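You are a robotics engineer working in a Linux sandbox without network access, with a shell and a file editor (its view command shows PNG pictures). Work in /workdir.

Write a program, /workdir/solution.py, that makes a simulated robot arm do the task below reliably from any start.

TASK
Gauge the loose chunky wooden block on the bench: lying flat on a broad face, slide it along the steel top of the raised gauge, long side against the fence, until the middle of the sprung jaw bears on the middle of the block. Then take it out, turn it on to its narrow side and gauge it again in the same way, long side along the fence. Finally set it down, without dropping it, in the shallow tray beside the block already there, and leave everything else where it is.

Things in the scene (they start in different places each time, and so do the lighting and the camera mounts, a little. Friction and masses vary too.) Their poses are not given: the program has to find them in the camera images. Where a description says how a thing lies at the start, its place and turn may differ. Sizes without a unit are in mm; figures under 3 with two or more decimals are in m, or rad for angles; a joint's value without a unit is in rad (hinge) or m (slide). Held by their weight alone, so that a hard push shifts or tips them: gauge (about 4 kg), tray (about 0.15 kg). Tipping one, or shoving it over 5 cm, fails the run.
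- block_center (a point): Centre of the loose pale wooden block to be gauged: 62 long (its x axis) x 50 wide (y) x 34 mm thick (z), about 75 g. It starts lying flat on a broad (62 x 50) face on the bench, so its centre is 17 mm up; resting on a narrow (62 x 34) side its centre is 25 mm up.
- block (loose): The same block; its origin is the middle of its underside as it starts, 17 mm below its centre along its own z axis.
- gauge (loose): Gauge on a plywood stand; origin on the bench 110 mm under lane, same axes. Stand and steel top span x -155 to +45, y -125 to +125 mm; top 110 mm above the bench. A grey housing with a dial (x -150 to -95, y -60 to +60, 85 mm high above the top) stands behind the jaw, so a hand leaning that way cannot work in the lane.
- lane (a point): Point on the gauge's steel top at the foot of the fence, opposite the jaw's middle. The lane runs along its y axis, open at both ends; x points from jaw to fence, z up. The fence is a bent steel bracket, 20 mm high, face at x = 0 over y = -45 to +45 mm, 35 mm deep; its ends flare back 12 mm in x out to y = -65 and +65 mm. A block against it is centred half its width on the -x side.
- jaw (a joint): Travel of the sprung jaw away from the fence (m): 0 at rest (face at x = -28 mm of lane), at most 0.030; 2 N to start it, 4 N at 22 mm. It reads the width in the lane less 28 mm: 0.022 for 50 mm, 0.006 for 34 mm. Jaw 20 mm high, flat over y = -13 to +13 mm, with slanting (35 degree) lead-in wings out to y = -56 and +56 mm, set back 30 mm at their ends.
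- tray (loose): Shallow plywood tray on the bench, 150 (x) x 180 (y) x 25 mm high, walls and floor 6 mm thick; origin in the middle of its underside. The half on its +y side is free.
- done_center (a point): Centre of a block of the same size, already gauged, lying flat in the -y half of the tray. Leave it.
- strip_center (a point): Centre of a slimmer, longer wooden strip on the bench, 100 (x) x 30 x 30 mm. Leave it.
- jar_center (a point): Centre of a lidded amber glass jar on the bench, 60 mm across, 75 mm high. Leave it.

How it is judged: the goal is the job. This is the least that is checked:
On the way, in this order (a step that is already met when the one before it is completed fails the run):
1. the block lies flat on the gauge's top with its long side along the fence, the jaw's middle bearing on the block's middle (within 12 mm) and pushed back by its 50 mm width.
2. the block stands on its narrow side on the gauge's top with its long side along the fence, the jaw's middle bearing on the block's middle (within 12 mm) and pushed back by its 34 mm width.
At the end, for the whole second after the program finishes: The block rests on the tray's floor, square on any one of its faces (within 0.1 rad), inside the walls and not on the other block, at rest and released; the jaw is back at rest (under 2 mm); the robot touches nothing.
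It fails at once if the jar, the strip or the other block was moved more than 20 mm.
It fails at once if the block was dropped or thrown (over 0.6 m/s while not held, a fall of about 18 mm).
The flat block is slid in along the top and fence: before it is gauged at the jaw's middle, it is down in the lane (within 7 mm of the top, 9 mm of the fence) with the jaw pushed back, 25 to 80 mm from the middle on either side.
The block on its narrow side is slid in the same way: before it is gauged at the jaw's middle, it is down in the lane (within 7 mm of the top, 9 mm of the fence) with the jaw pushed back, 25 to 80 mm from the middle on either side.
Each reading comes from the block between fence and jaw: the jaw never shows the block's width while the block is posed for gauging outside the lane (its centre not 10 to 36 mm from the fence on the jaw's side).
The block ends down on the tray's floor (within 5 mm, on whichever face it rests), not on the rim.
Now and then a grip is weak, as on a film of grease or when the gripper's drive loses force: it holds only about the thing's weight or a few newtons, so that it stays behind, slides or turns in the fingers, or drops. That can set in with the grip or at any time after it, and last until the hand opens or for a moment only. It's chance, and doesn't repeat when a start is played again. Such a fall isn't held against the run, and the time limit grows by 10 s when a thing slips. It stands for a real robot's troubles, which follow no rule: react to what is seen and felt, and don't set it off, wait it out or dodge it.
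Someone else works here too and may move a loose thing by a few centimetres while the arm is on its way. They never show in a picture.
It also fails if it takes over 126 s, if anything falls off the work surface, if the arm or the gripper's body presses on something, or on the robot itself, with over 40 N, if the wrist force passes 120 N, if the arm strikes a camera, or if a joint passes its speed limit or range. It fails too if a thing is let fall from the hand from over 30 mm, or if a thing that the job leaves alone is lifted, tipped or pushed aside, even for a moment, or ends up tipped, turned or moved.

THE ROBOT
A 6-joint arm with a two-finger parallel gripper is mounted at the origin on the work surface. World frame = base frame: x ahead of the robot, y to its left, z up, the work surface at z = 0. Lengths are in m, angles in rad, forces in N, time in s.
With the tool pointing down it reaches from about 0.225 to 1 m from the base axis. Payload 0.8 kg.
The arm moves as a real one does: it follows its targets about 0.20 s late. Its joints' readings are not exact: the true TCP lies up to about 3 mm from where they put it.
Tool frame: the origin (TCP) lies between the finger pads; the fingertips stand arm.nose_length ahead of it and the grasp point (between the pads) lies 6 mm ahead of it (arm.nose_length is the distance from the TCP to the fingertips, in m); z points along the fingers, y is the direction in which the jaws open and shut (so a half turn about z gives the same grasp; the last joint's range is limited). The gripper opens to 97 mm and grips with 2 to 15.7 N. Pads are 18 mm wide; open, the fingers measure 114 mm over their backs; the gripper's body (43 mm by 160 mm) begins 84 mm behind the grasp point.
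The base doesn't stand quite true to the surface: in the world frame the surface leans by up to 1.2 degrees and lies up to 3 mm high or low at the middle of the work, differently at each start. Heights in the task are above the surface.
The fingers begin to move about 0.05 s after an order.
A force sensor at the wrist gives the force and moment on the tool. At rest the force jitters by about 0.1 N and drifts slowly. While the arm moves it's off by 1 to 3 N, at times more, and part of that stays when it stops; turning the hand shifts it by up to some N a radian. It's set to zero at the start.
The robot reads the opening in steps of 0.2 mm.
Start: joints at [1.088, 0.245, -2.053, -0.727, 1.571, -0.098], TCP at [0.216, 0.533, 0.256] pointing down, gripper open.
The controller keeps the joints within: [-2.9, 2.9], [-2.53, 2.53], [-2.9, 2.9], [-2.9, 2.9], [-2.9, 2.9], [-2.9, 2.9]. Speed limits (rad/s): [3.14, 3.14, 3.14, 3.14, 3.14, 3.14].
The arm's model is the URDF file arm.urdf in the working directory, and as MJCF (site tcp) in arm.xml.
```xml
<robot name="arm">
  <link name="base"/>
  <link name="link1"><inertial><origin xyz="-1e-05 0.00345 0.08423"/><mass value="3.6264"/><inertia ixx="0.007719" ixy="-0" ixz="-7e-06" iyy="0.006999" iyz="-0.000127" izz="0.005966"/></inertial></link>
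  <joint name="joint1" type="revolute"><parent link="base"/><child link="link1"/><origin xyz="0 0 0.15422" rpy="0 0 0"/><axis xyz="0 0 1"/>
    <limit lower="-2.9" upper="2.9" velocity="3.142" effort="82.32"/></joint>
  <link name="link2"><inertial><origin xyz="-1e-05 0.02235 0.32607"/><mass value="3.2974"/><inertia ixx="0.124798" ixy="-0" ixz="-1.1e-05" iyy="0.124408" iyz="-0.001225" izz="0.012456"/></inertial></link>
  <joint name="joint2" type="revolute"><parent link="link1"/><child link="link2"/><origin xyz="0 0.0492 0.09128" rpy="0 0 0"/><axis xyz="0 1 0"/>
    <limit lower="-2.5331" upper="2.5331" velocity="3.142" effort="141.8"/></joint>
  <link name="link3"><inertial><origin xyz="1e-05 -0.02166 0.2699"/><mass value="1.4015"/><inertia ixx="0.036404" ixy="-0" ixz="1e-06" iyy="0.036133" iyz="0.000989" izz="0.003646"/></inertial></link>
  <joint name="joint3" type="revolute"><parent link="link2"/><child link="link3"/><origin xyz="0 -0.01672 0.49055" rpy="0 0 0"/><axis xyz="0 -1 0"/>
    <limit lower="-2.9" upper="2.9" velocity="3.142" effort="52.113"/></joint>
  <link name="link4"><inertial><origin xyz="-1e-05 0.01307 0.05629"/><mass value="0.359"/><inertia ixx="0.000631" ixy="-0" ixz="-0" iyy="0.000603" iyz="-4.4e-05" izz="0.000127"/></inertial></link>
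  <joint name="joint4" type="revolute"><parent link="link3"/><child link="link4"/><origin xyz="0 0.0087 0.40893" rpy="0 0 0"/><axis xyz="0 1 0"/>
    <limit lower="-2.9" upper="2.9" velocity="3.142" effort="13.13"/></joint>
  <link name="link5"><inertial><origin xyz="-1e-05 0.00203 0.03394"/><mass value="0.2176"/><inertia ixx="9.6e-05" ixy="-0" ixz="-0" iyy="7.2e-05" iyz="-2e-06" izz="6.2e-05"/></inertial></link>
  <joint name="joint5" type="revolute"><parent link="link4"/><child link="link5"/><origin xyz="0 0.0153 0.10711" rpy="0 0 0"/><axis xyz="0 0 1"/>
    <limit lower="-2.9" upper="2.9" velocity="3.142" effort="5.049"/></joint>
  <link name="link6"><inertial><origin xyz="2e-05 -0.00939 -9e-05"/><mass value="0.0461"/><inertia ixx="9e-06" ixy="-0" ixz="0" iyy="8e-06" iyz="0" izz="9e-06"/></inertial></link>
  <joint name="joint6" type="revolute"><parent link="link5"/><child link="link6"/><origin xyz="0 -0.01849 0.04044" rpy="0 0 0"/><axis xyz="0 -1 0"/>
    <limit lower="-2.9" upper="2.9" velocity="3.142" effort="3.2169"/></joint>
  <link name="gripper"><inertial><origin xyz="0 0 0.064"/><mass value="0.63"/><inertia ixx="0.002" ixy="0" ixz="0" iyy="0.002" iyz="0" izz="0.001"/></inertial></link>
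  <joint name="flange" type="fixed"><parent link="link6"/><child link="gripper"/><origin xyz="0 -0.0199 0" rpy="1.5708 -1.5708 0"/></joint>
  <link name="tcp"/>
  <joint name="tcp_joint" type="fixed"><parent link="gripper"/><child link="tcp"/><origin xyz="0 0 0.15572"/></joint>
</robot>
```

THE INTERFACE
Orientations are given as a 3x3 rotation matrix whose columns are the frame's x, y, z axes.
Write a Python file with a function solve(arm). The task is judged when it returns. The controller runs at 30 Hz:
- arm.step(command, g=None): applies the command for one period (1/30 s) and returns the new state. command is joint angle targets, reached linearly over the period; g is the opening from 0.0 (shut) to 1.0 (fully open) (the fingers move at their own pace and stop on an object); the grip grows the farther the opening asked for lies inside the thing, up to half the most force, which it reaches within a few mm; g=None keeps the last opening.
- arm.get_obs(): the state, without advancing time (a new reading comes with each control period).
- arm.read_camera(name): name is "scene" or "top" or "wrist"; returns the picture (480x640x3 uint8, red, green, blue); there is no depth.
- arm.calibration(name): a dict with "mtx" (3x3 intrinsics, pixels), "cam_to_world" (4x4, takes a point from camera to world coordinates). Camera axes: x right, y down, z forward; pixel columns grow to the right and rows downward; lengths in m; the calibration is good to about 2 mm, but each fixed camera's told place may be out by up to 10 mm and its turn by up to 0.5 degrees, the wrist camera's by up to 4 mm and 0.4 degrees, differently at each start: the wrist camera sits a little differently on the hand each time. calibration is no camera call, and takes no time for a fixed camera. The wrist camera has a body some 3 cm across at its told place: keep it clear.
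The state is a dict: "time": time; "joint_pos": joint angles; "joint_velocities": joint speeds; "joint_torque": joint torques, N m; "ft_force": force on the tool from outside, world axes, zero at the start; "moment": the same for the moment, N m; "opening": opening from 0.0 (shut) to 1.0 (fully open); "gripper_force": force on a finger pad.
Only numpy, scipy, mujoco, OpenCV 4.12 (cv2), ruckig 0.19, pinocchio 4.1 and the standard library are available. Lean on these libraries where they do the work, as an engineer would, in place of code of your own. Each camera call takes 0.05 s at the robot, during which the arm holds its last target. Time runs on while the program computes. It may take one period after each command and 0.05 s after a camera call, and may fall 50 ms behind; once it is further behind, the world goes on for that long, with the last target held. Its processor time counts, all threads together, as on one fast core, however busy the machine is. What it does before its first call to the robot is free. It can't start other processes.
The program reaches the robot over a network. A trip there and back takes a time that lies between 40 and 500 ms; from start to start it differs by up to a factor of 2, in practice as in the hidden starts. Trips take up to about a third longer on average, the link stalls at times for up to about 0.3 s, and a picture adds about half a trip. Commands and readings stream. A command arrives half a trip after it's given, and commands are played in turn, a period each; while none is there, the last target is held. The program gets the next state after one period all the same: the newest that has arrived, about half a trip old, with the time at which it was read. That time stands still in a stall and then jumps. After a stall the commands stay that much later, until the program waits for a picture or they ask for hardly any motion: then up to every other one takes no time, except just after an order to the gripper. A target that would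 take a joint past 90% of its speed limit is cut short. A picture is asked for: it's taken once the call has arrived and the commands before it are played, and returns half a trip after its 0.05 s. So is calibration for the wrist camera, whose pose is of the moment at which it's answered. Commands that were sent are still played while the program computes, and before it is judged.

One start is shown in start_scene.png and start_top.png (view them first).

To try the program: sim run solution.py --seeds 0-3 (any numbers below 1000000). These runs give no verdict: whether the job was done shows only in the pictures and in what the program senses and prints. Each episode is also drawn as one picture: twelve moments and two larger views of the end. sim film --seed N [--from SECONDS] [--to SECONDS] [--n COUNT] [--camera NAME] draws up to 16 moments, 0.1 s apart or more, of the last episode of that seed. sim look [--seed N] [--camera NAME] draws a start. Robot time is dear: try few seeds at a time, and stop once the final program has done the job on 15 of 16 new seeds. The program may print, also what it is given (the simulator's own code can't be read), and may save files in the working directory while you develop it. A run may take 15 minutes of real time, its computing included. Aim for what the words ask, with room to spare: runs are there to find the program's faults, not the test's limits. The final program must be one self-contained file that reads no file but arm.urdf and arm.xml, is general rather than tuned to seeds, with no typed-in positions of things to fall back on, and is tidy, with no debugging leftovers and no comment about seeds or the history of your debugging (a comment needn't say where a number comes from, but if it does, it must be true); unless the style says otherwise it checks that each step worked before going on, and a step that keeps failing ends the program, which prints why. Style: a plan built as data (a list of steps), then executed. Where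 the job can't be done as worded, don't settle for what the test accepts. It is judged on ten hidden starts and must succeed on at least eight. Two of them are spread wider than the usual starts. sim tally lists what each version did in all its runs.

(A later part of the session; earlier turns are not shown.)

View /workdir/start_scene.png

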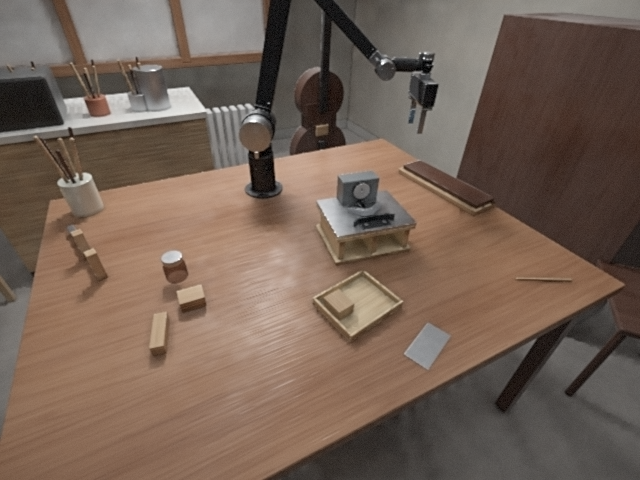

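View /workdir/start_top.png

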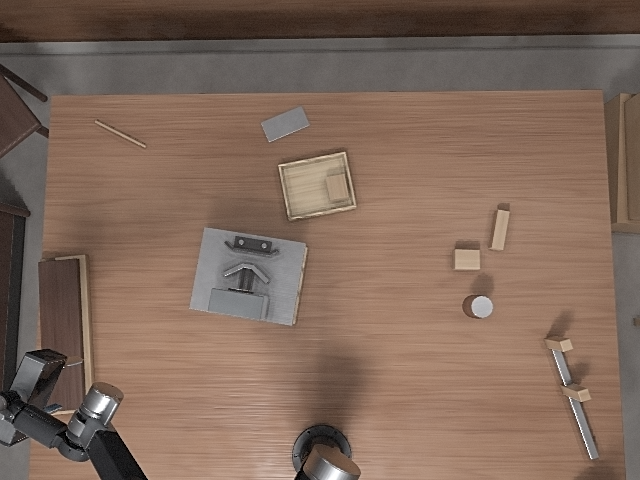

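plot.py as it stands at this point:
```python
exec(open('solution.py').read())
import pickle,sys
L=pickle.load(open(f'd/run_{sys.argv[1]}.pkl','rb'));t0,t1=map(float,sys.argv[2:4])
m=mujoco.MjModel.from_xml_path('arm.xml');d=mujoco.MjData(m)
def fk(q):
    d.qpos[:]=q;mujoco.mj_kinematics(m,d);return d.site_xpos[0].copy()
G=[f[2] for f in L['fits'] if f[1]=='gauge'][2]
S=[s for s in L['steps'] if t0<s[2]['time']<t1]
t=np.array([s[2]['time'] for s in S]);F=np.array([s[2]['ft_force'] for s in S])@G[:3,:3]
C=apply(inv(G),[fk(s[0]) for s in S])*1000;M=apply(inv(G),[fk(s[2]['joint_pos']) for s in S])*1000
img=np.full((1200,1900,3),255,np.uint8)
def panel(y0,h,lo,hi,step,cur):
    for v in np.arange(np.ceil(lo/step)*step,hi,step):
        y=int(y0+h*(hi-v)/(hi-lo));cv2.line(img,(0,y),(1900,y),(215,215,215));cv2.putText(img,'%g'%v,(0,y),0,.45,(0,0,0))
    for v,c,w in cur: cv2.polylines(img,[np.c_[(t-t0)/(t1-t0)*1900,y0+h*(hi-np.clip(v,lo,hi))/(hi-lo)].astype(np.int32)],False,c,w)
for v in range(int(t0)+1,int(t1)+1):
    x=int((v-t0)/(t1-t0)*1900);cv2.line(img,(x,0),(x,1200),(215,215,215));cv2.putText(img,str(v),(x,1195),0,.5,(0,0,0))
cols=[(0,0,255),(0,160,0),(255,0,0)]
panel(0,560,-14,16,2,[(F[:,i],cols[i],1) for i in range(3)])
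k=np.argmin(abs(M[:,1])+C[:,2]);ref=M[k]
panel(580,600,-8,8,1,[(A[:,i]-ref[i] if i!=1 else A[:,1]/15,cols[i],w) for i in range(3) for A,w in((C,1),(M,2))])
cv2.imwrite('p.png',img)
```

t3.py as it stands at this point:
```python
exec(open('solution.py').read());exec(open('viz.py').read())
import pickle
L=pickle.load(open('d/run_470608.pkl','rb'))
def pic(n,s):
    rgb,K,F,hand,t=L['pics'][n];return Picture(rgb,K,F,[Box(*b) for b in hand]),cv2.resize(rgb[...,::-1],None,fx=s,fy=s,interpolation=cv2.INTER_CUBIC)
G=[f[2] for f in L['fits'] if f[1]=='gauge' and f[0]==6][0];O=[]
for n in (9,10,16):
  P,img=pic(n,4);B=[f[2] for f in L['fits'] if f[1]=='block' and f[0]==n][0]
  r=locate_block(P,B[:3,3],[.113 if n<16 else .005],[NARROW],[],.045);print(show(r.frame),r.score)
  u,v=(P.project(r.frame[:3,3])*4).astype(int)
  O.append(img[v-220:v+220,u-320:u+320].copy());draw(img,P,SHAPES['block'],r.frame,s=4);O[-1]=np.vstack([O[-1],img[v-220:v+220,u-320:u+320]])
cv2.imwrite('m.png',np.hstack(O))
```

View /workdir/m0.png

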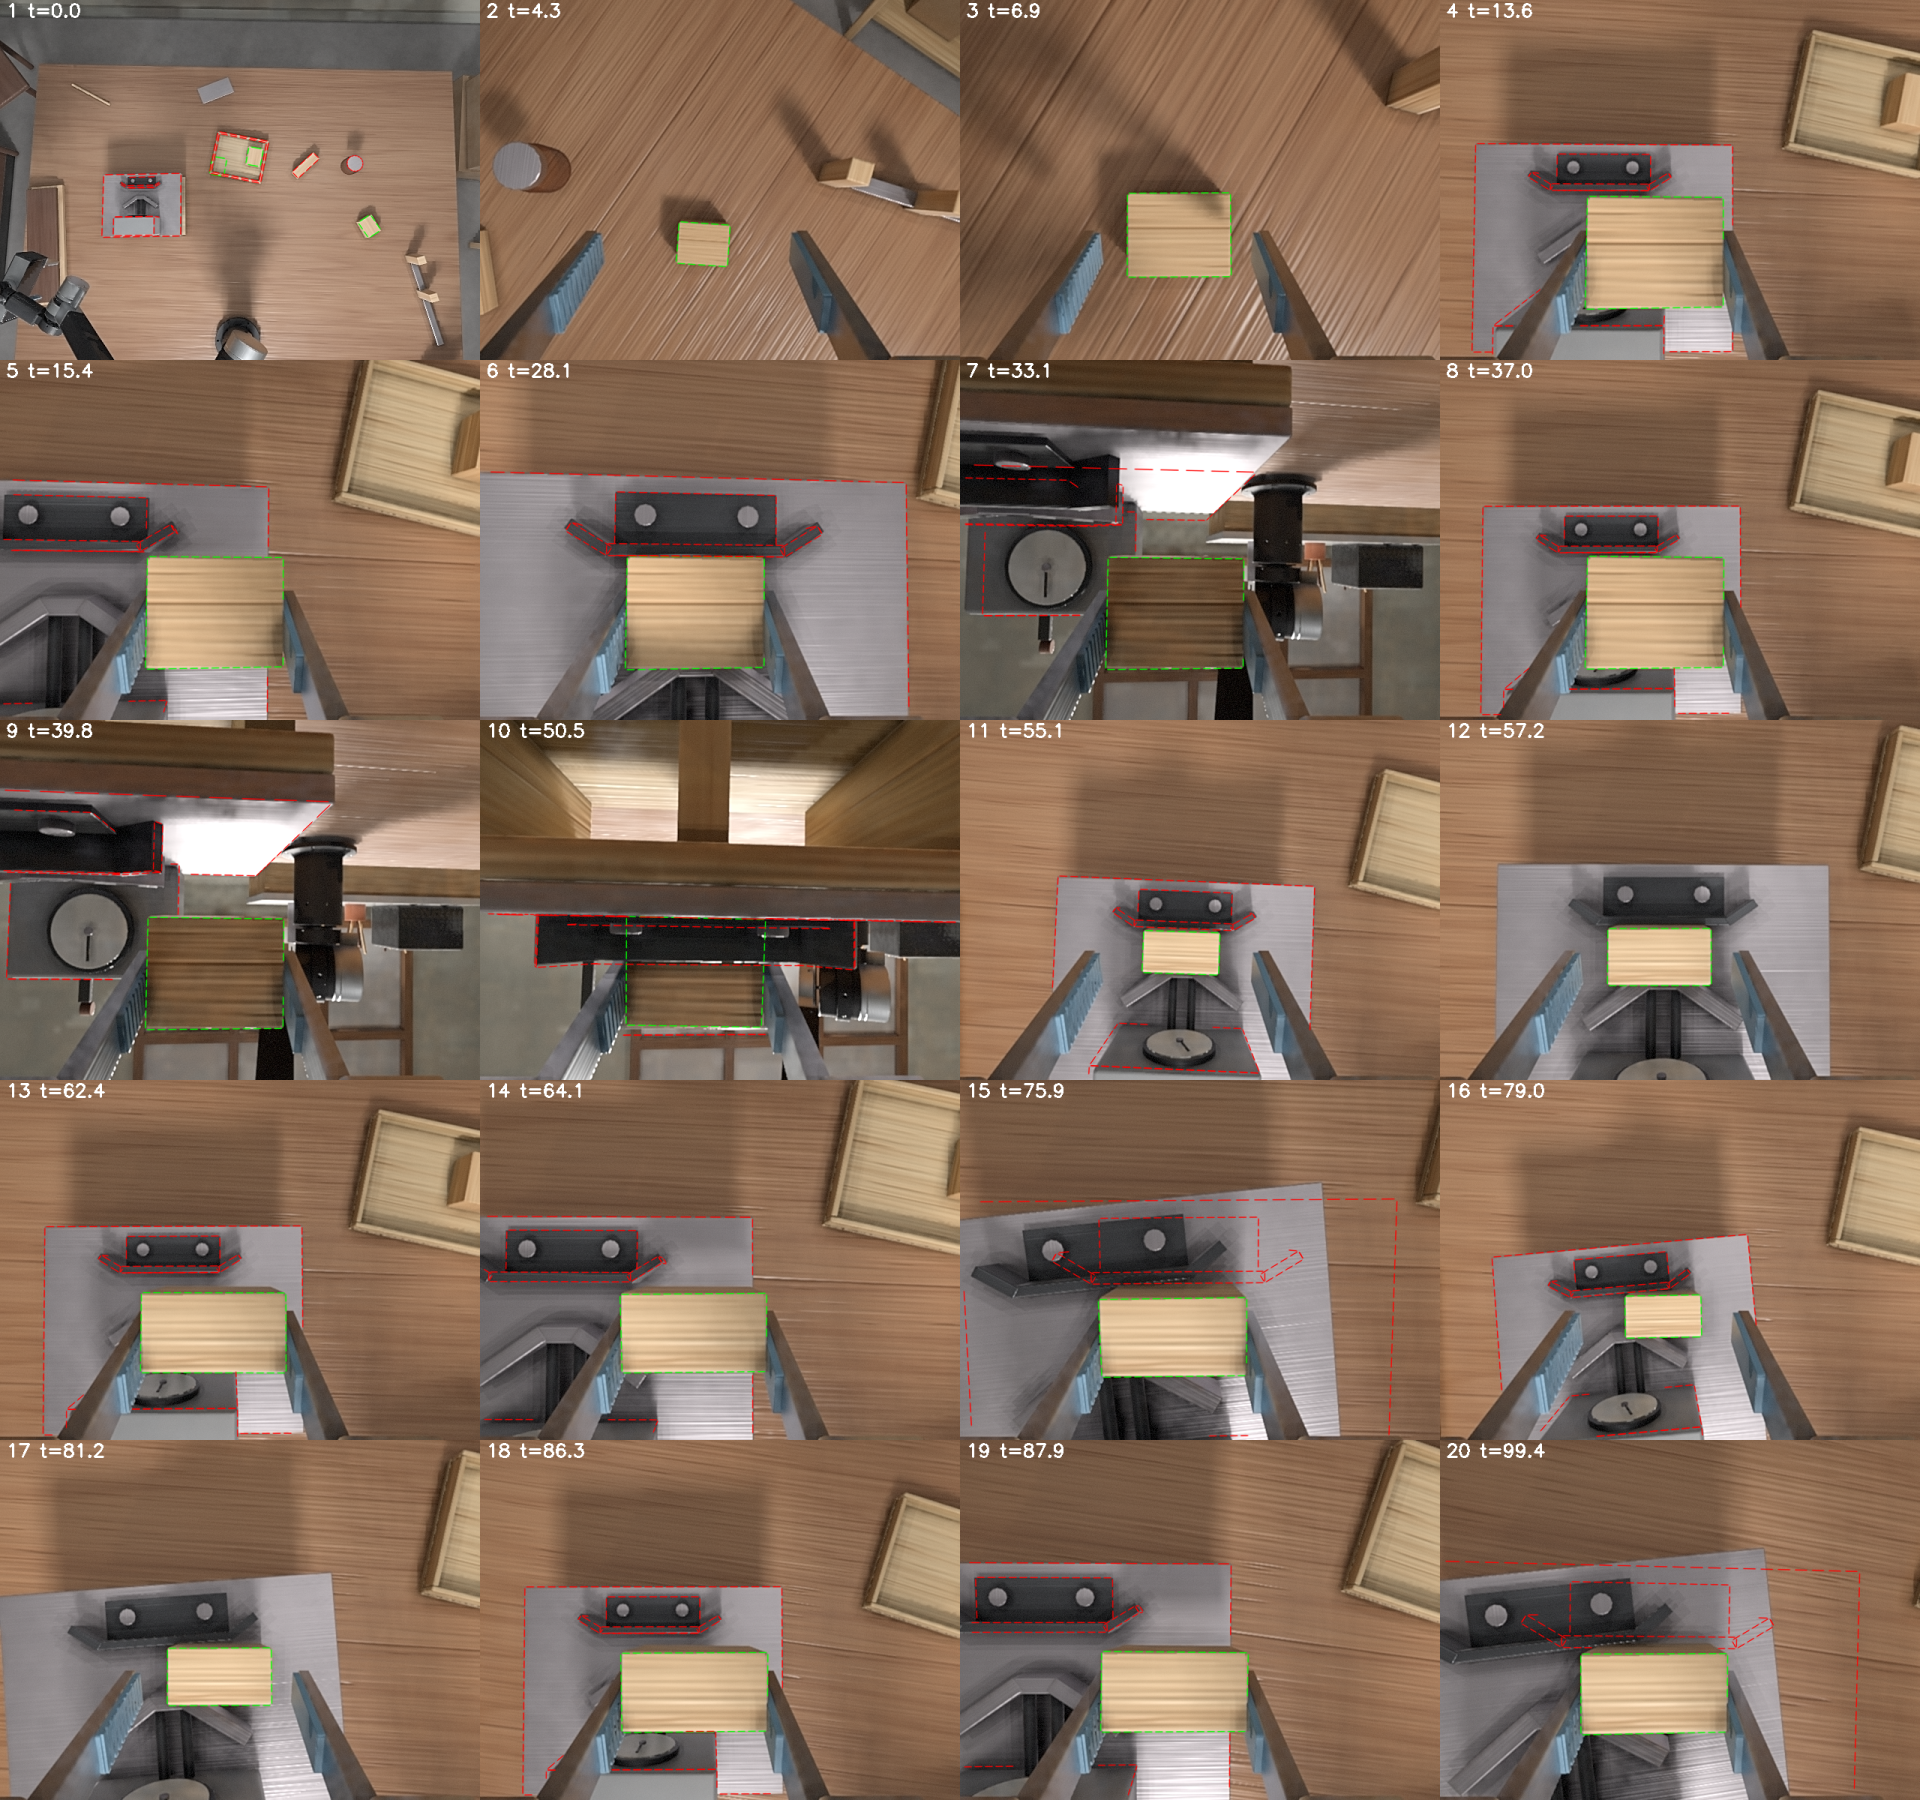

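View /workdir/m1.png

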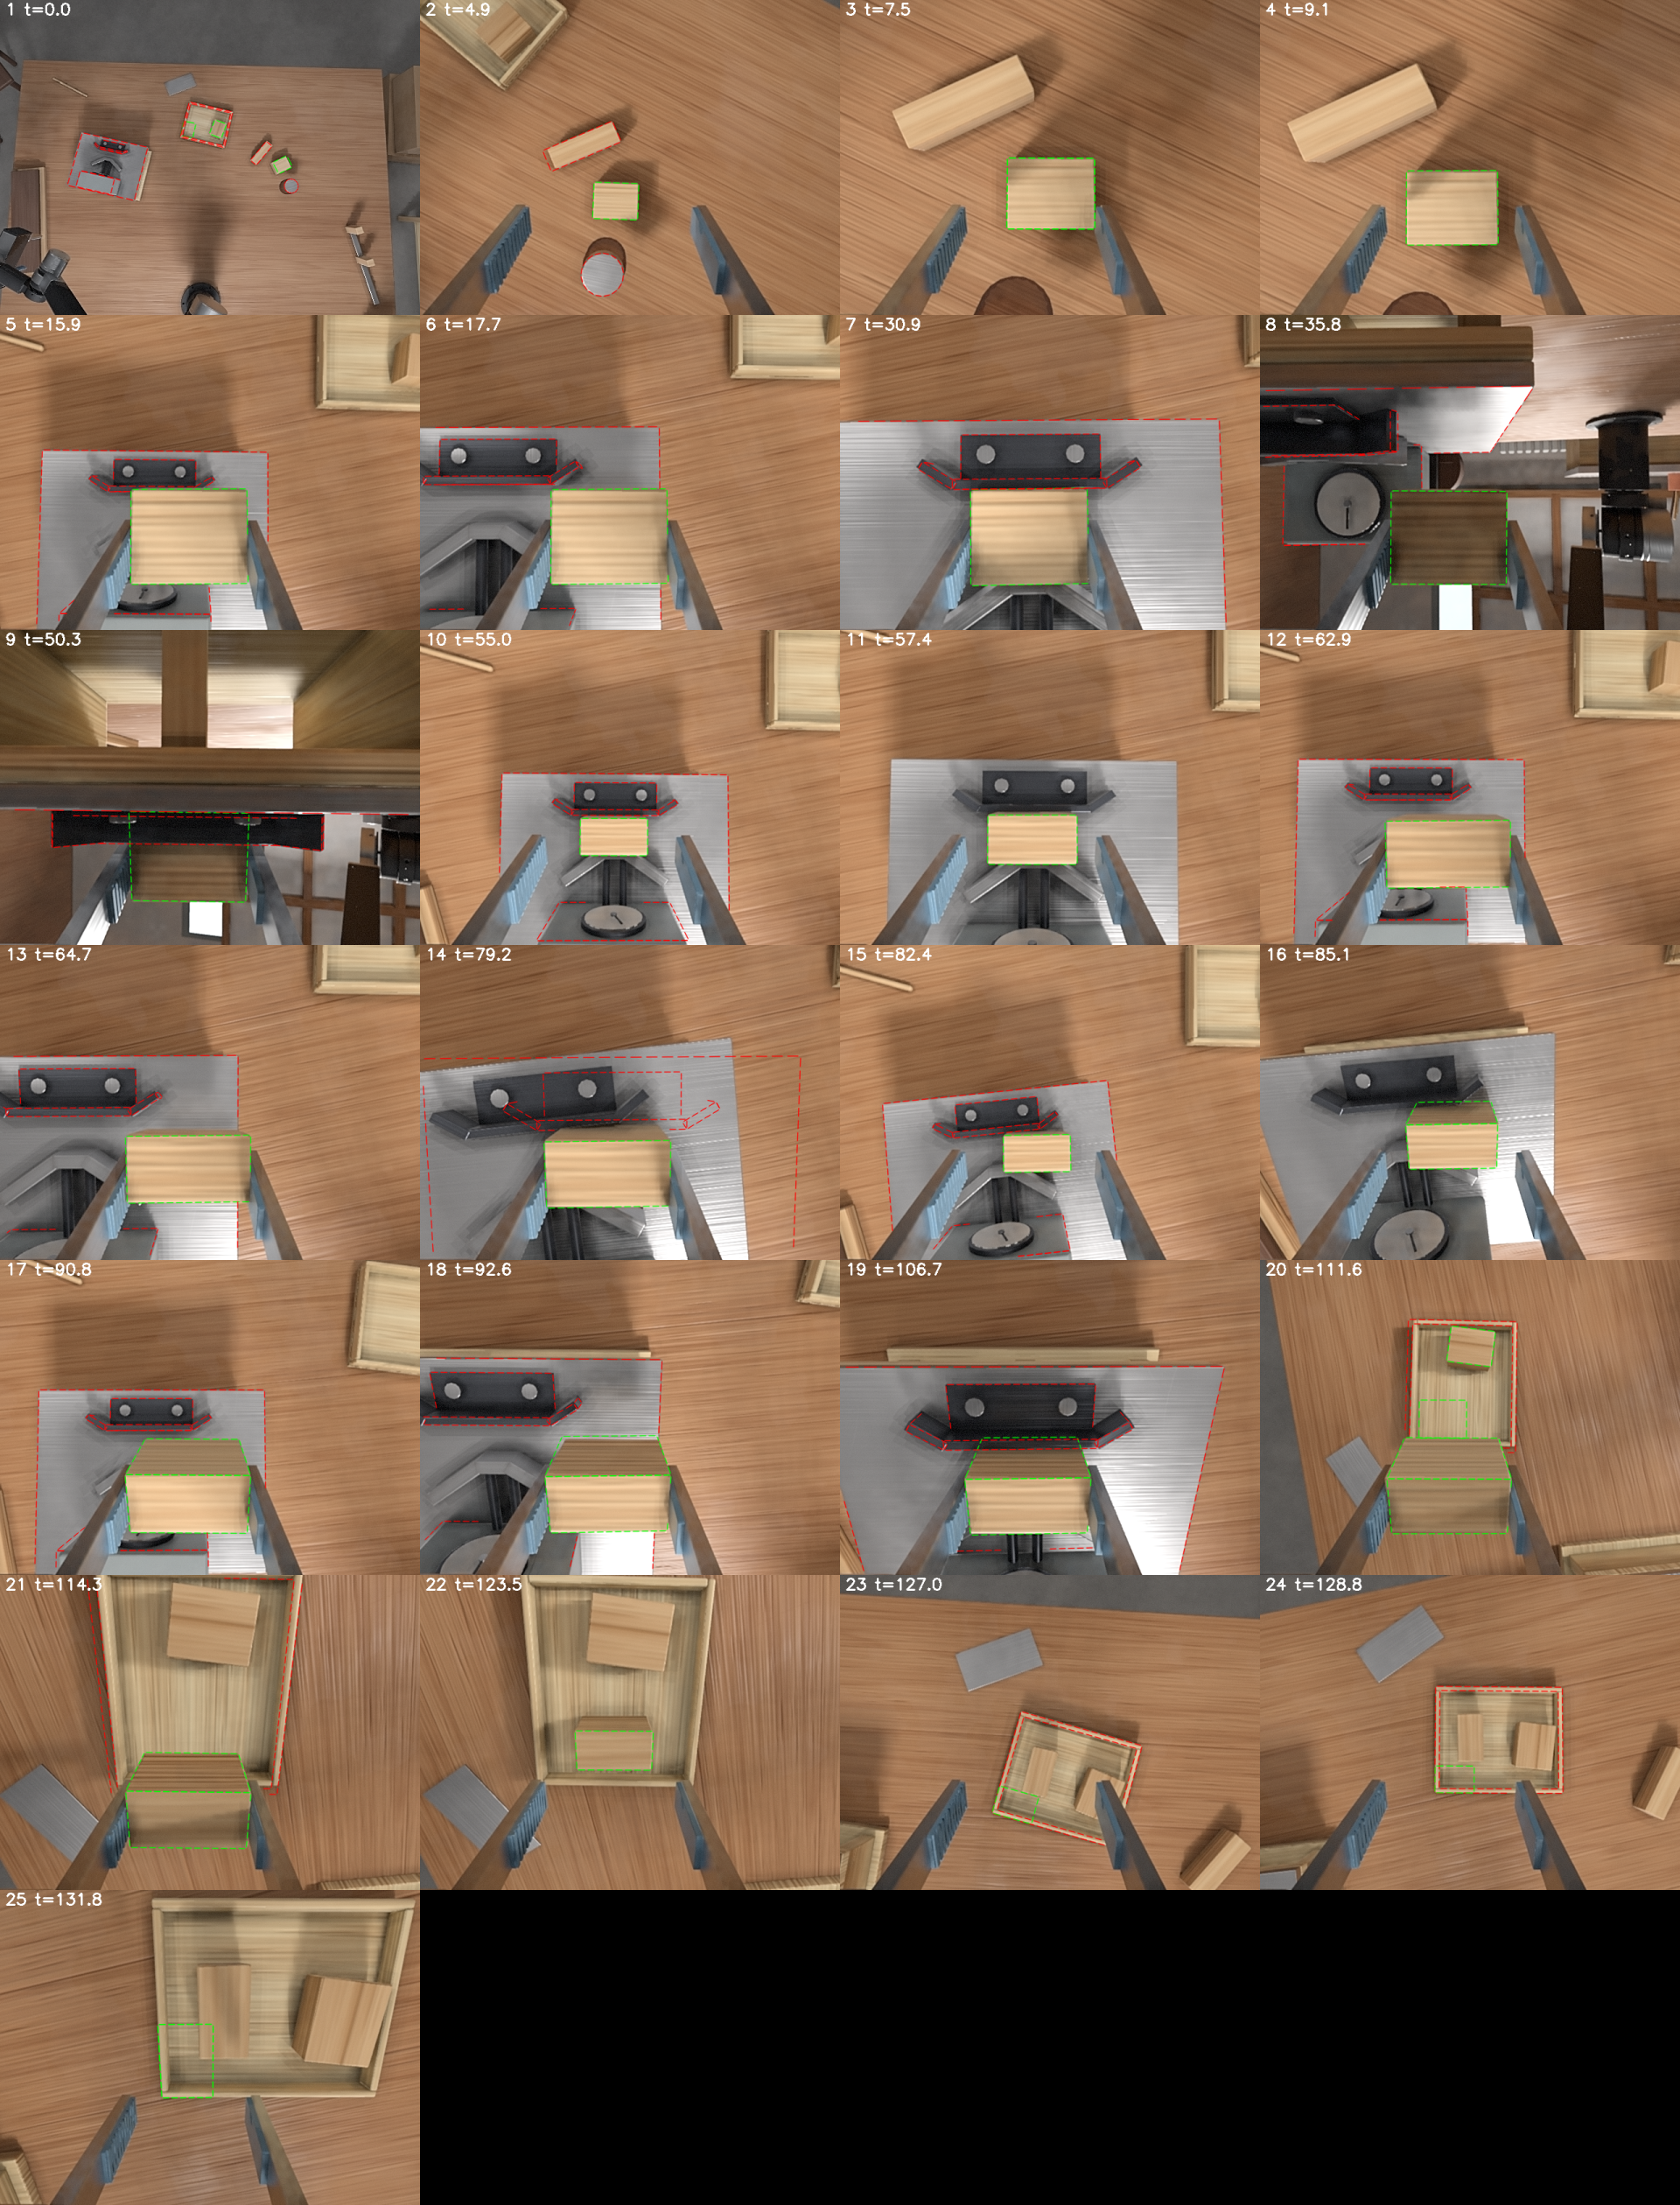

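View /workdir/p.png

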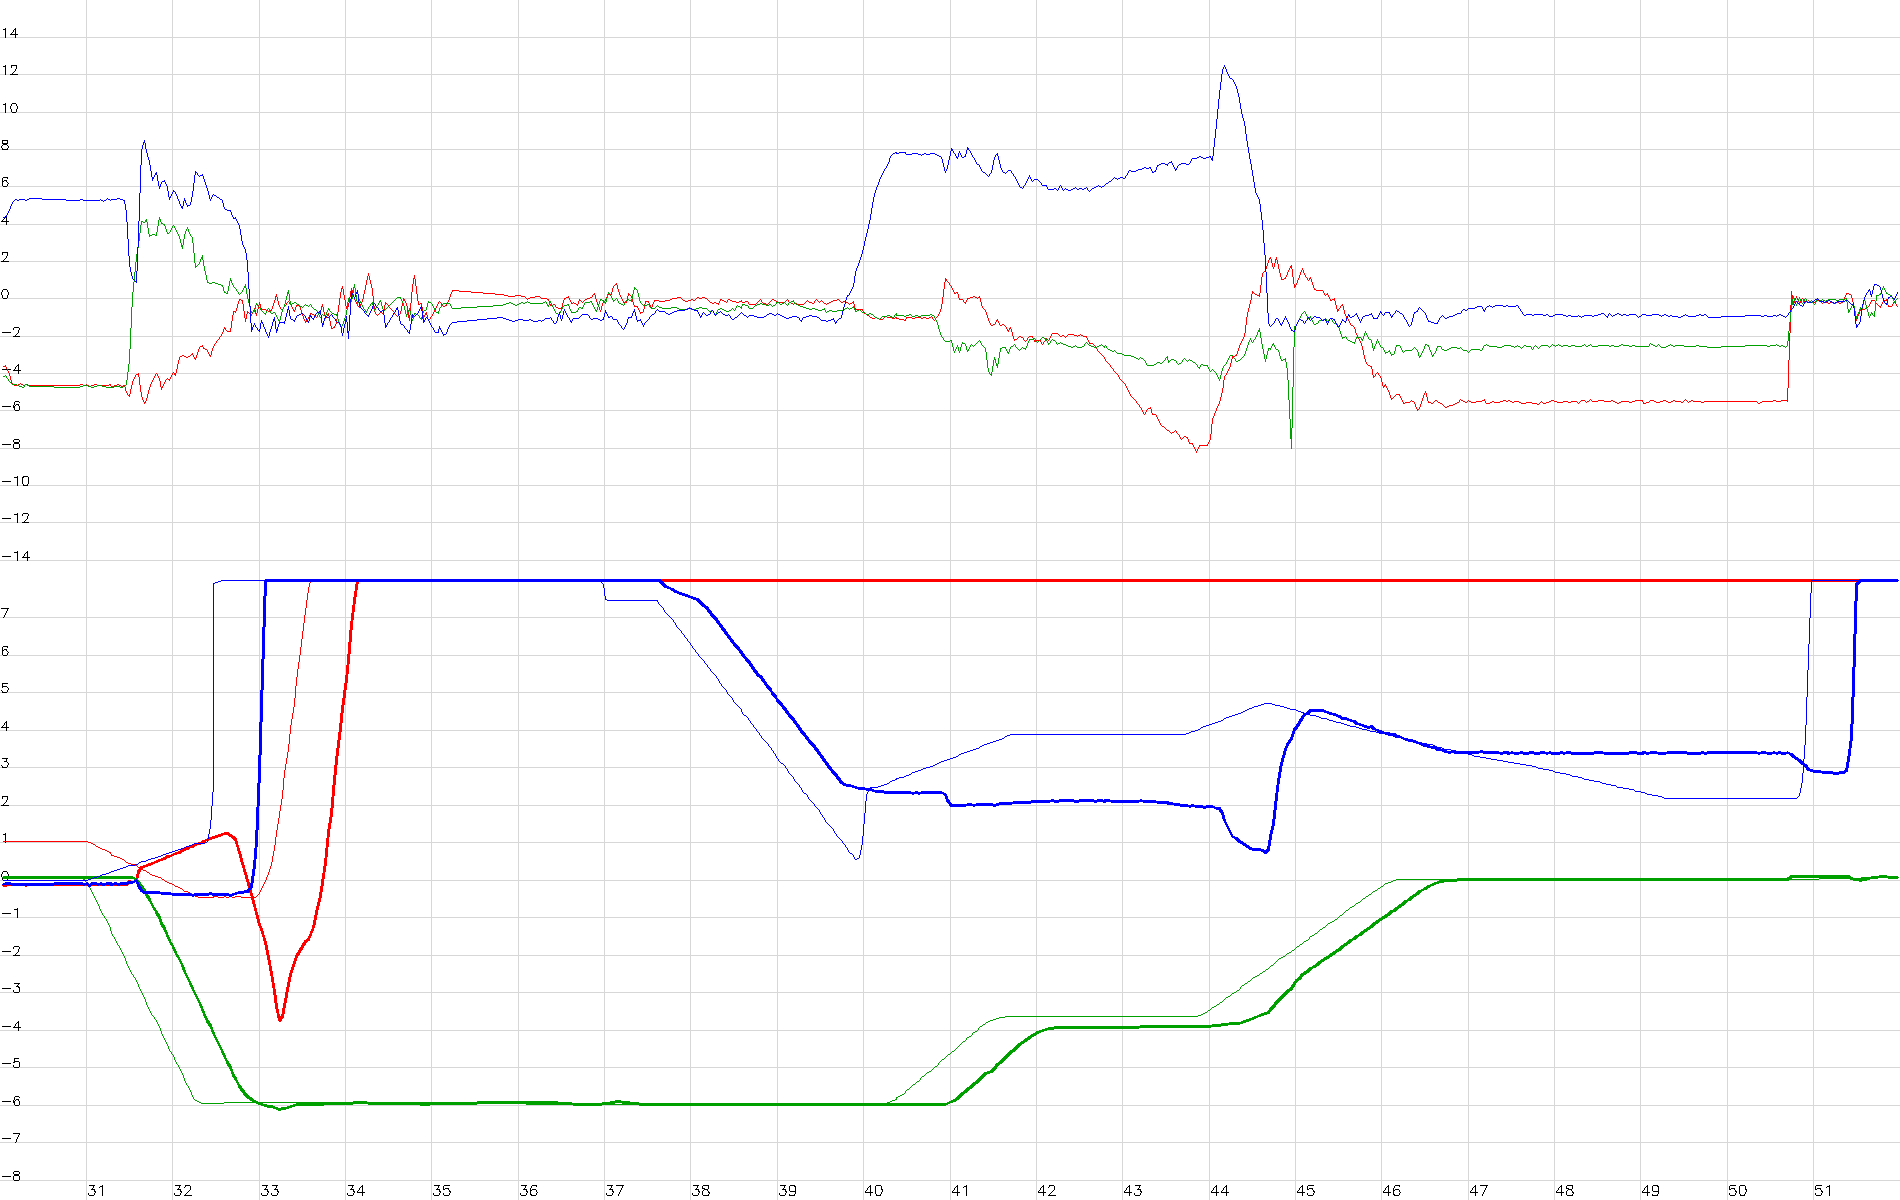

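```bash
cd /workdir; python plot.py 249886 66 77; cp p.png p0.png; python plot.py 156944 95 108;  cp p.png p1.png; python plot.py 249886 42 51; python -c "
import cv2,numpy as np
cv2.imwrite('p.png',np.vstack([cv2.resize(cv2.imread(f),(1900,800),interpolation=cv2.INTER_AREA) for f in ('p0.png','p1.png','p.png')]))"; for s in $(seq 100 139); do sim look --seed $s --camera wrist; done | awk '{print $2}' > wl.txt; cat > t5.py <<'E'
exec(open('solution.py').read());exec(open('viz.py').read())
import pickle
rgb,K,told,_,_=pickle.load(open('d/run_470608.pkl','rb'))['pics'][0];R=[];O=[]
for f in open('wl.txt').read().split():
    I=cv2.imread(f);r=true_mount(I[...,::-1].copy(),K,told);R.append([*(r.frame-told)[:3,3]*1000,r.score*10])
R=np.array(R);print(R.T,R.mean(0),R.std(0),np.sort(norm(R[:,:3]-R.mean(0)[:3],axis=1)))
E
python t5.py
```

View /workdir/p.png

```text
[[ 3.4  2.6 -0.7  2.3  2.7  0.1  0.4  0.6  3.7 -0.6  2.9  2.2  0.  -2.8  0.5 -0.8 -2.8 -2.3 -0.2  4.3 -0.1 -1.5  1.9  1.2  3.5  0.3  1.4  1.9 -2.1  2.4  2.6 -0.6  0.4 -1.7 -1.3  0.   0.  -4.7 -0.6
   2.5]
 [ 0.1 -0.7  0.3 -1.9  0.6 -4.  -0.9 -1.4  0.2 -3.9 -0.4 -1.1 -2.5 -0.6  0.1  0.1  1.9  0.6  1.3 -1.2  1.8 -2.7 -0.8 -0.1 -0.7 -1.5  1.   0.7 -2.4  1.5 -3.8  1.2 -1.7 -0.1  2.5  1.4  3.2 -0.9  4.7
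   0.8]
 [ 0.1  1.4 -3.8 -0.6  0.7  0.9  1.6 -0.5 -2.5  0.1  2.4  0.6  0.9 -0.5 -2.6 -4.4 -0.8  0.5 -1.4  2.2 -1.4  1.2 -2.5  2.2 -0.9  0.2  0.4 -0.5 -0.4 -1.7 -0.7 -1.2  1.2  1.  -2.4 -4.  -2.1  2.8  0.4
   1.2]
 [ 8.4  8.7  7.2  7.7  8.2  8.7  7.8  8.1  8.1  7.6  8.8  8.7  7.2  7.4  6.7  7.2  8.   7.   8.1  7.7  7.5  8.2  7.5  8.   8.   7.6  7.6  8.1  7.9  7.6  7.5  6.7  7.8  8.8  7.4  7.7  7.3  6.7  7.5
   7.4]] [ 0.5 -0.2 -0.3  7.7] [2.  1.8 1.8 0.6] [1.2 1.4 1.6 1.7 2.  2.  2.1 2.1 2.1 2.3 2.4 2.4 2.6 2.6 2.6 2.6 2.7 2.7 2.8 2.9 2.9 3.  3.  3.3 3.4 3.5 3.6 3.8 3.8 3.9 3.9 3.9 4.  4.  4.  4.2 4.3 4.7 5.1 6.1]
```

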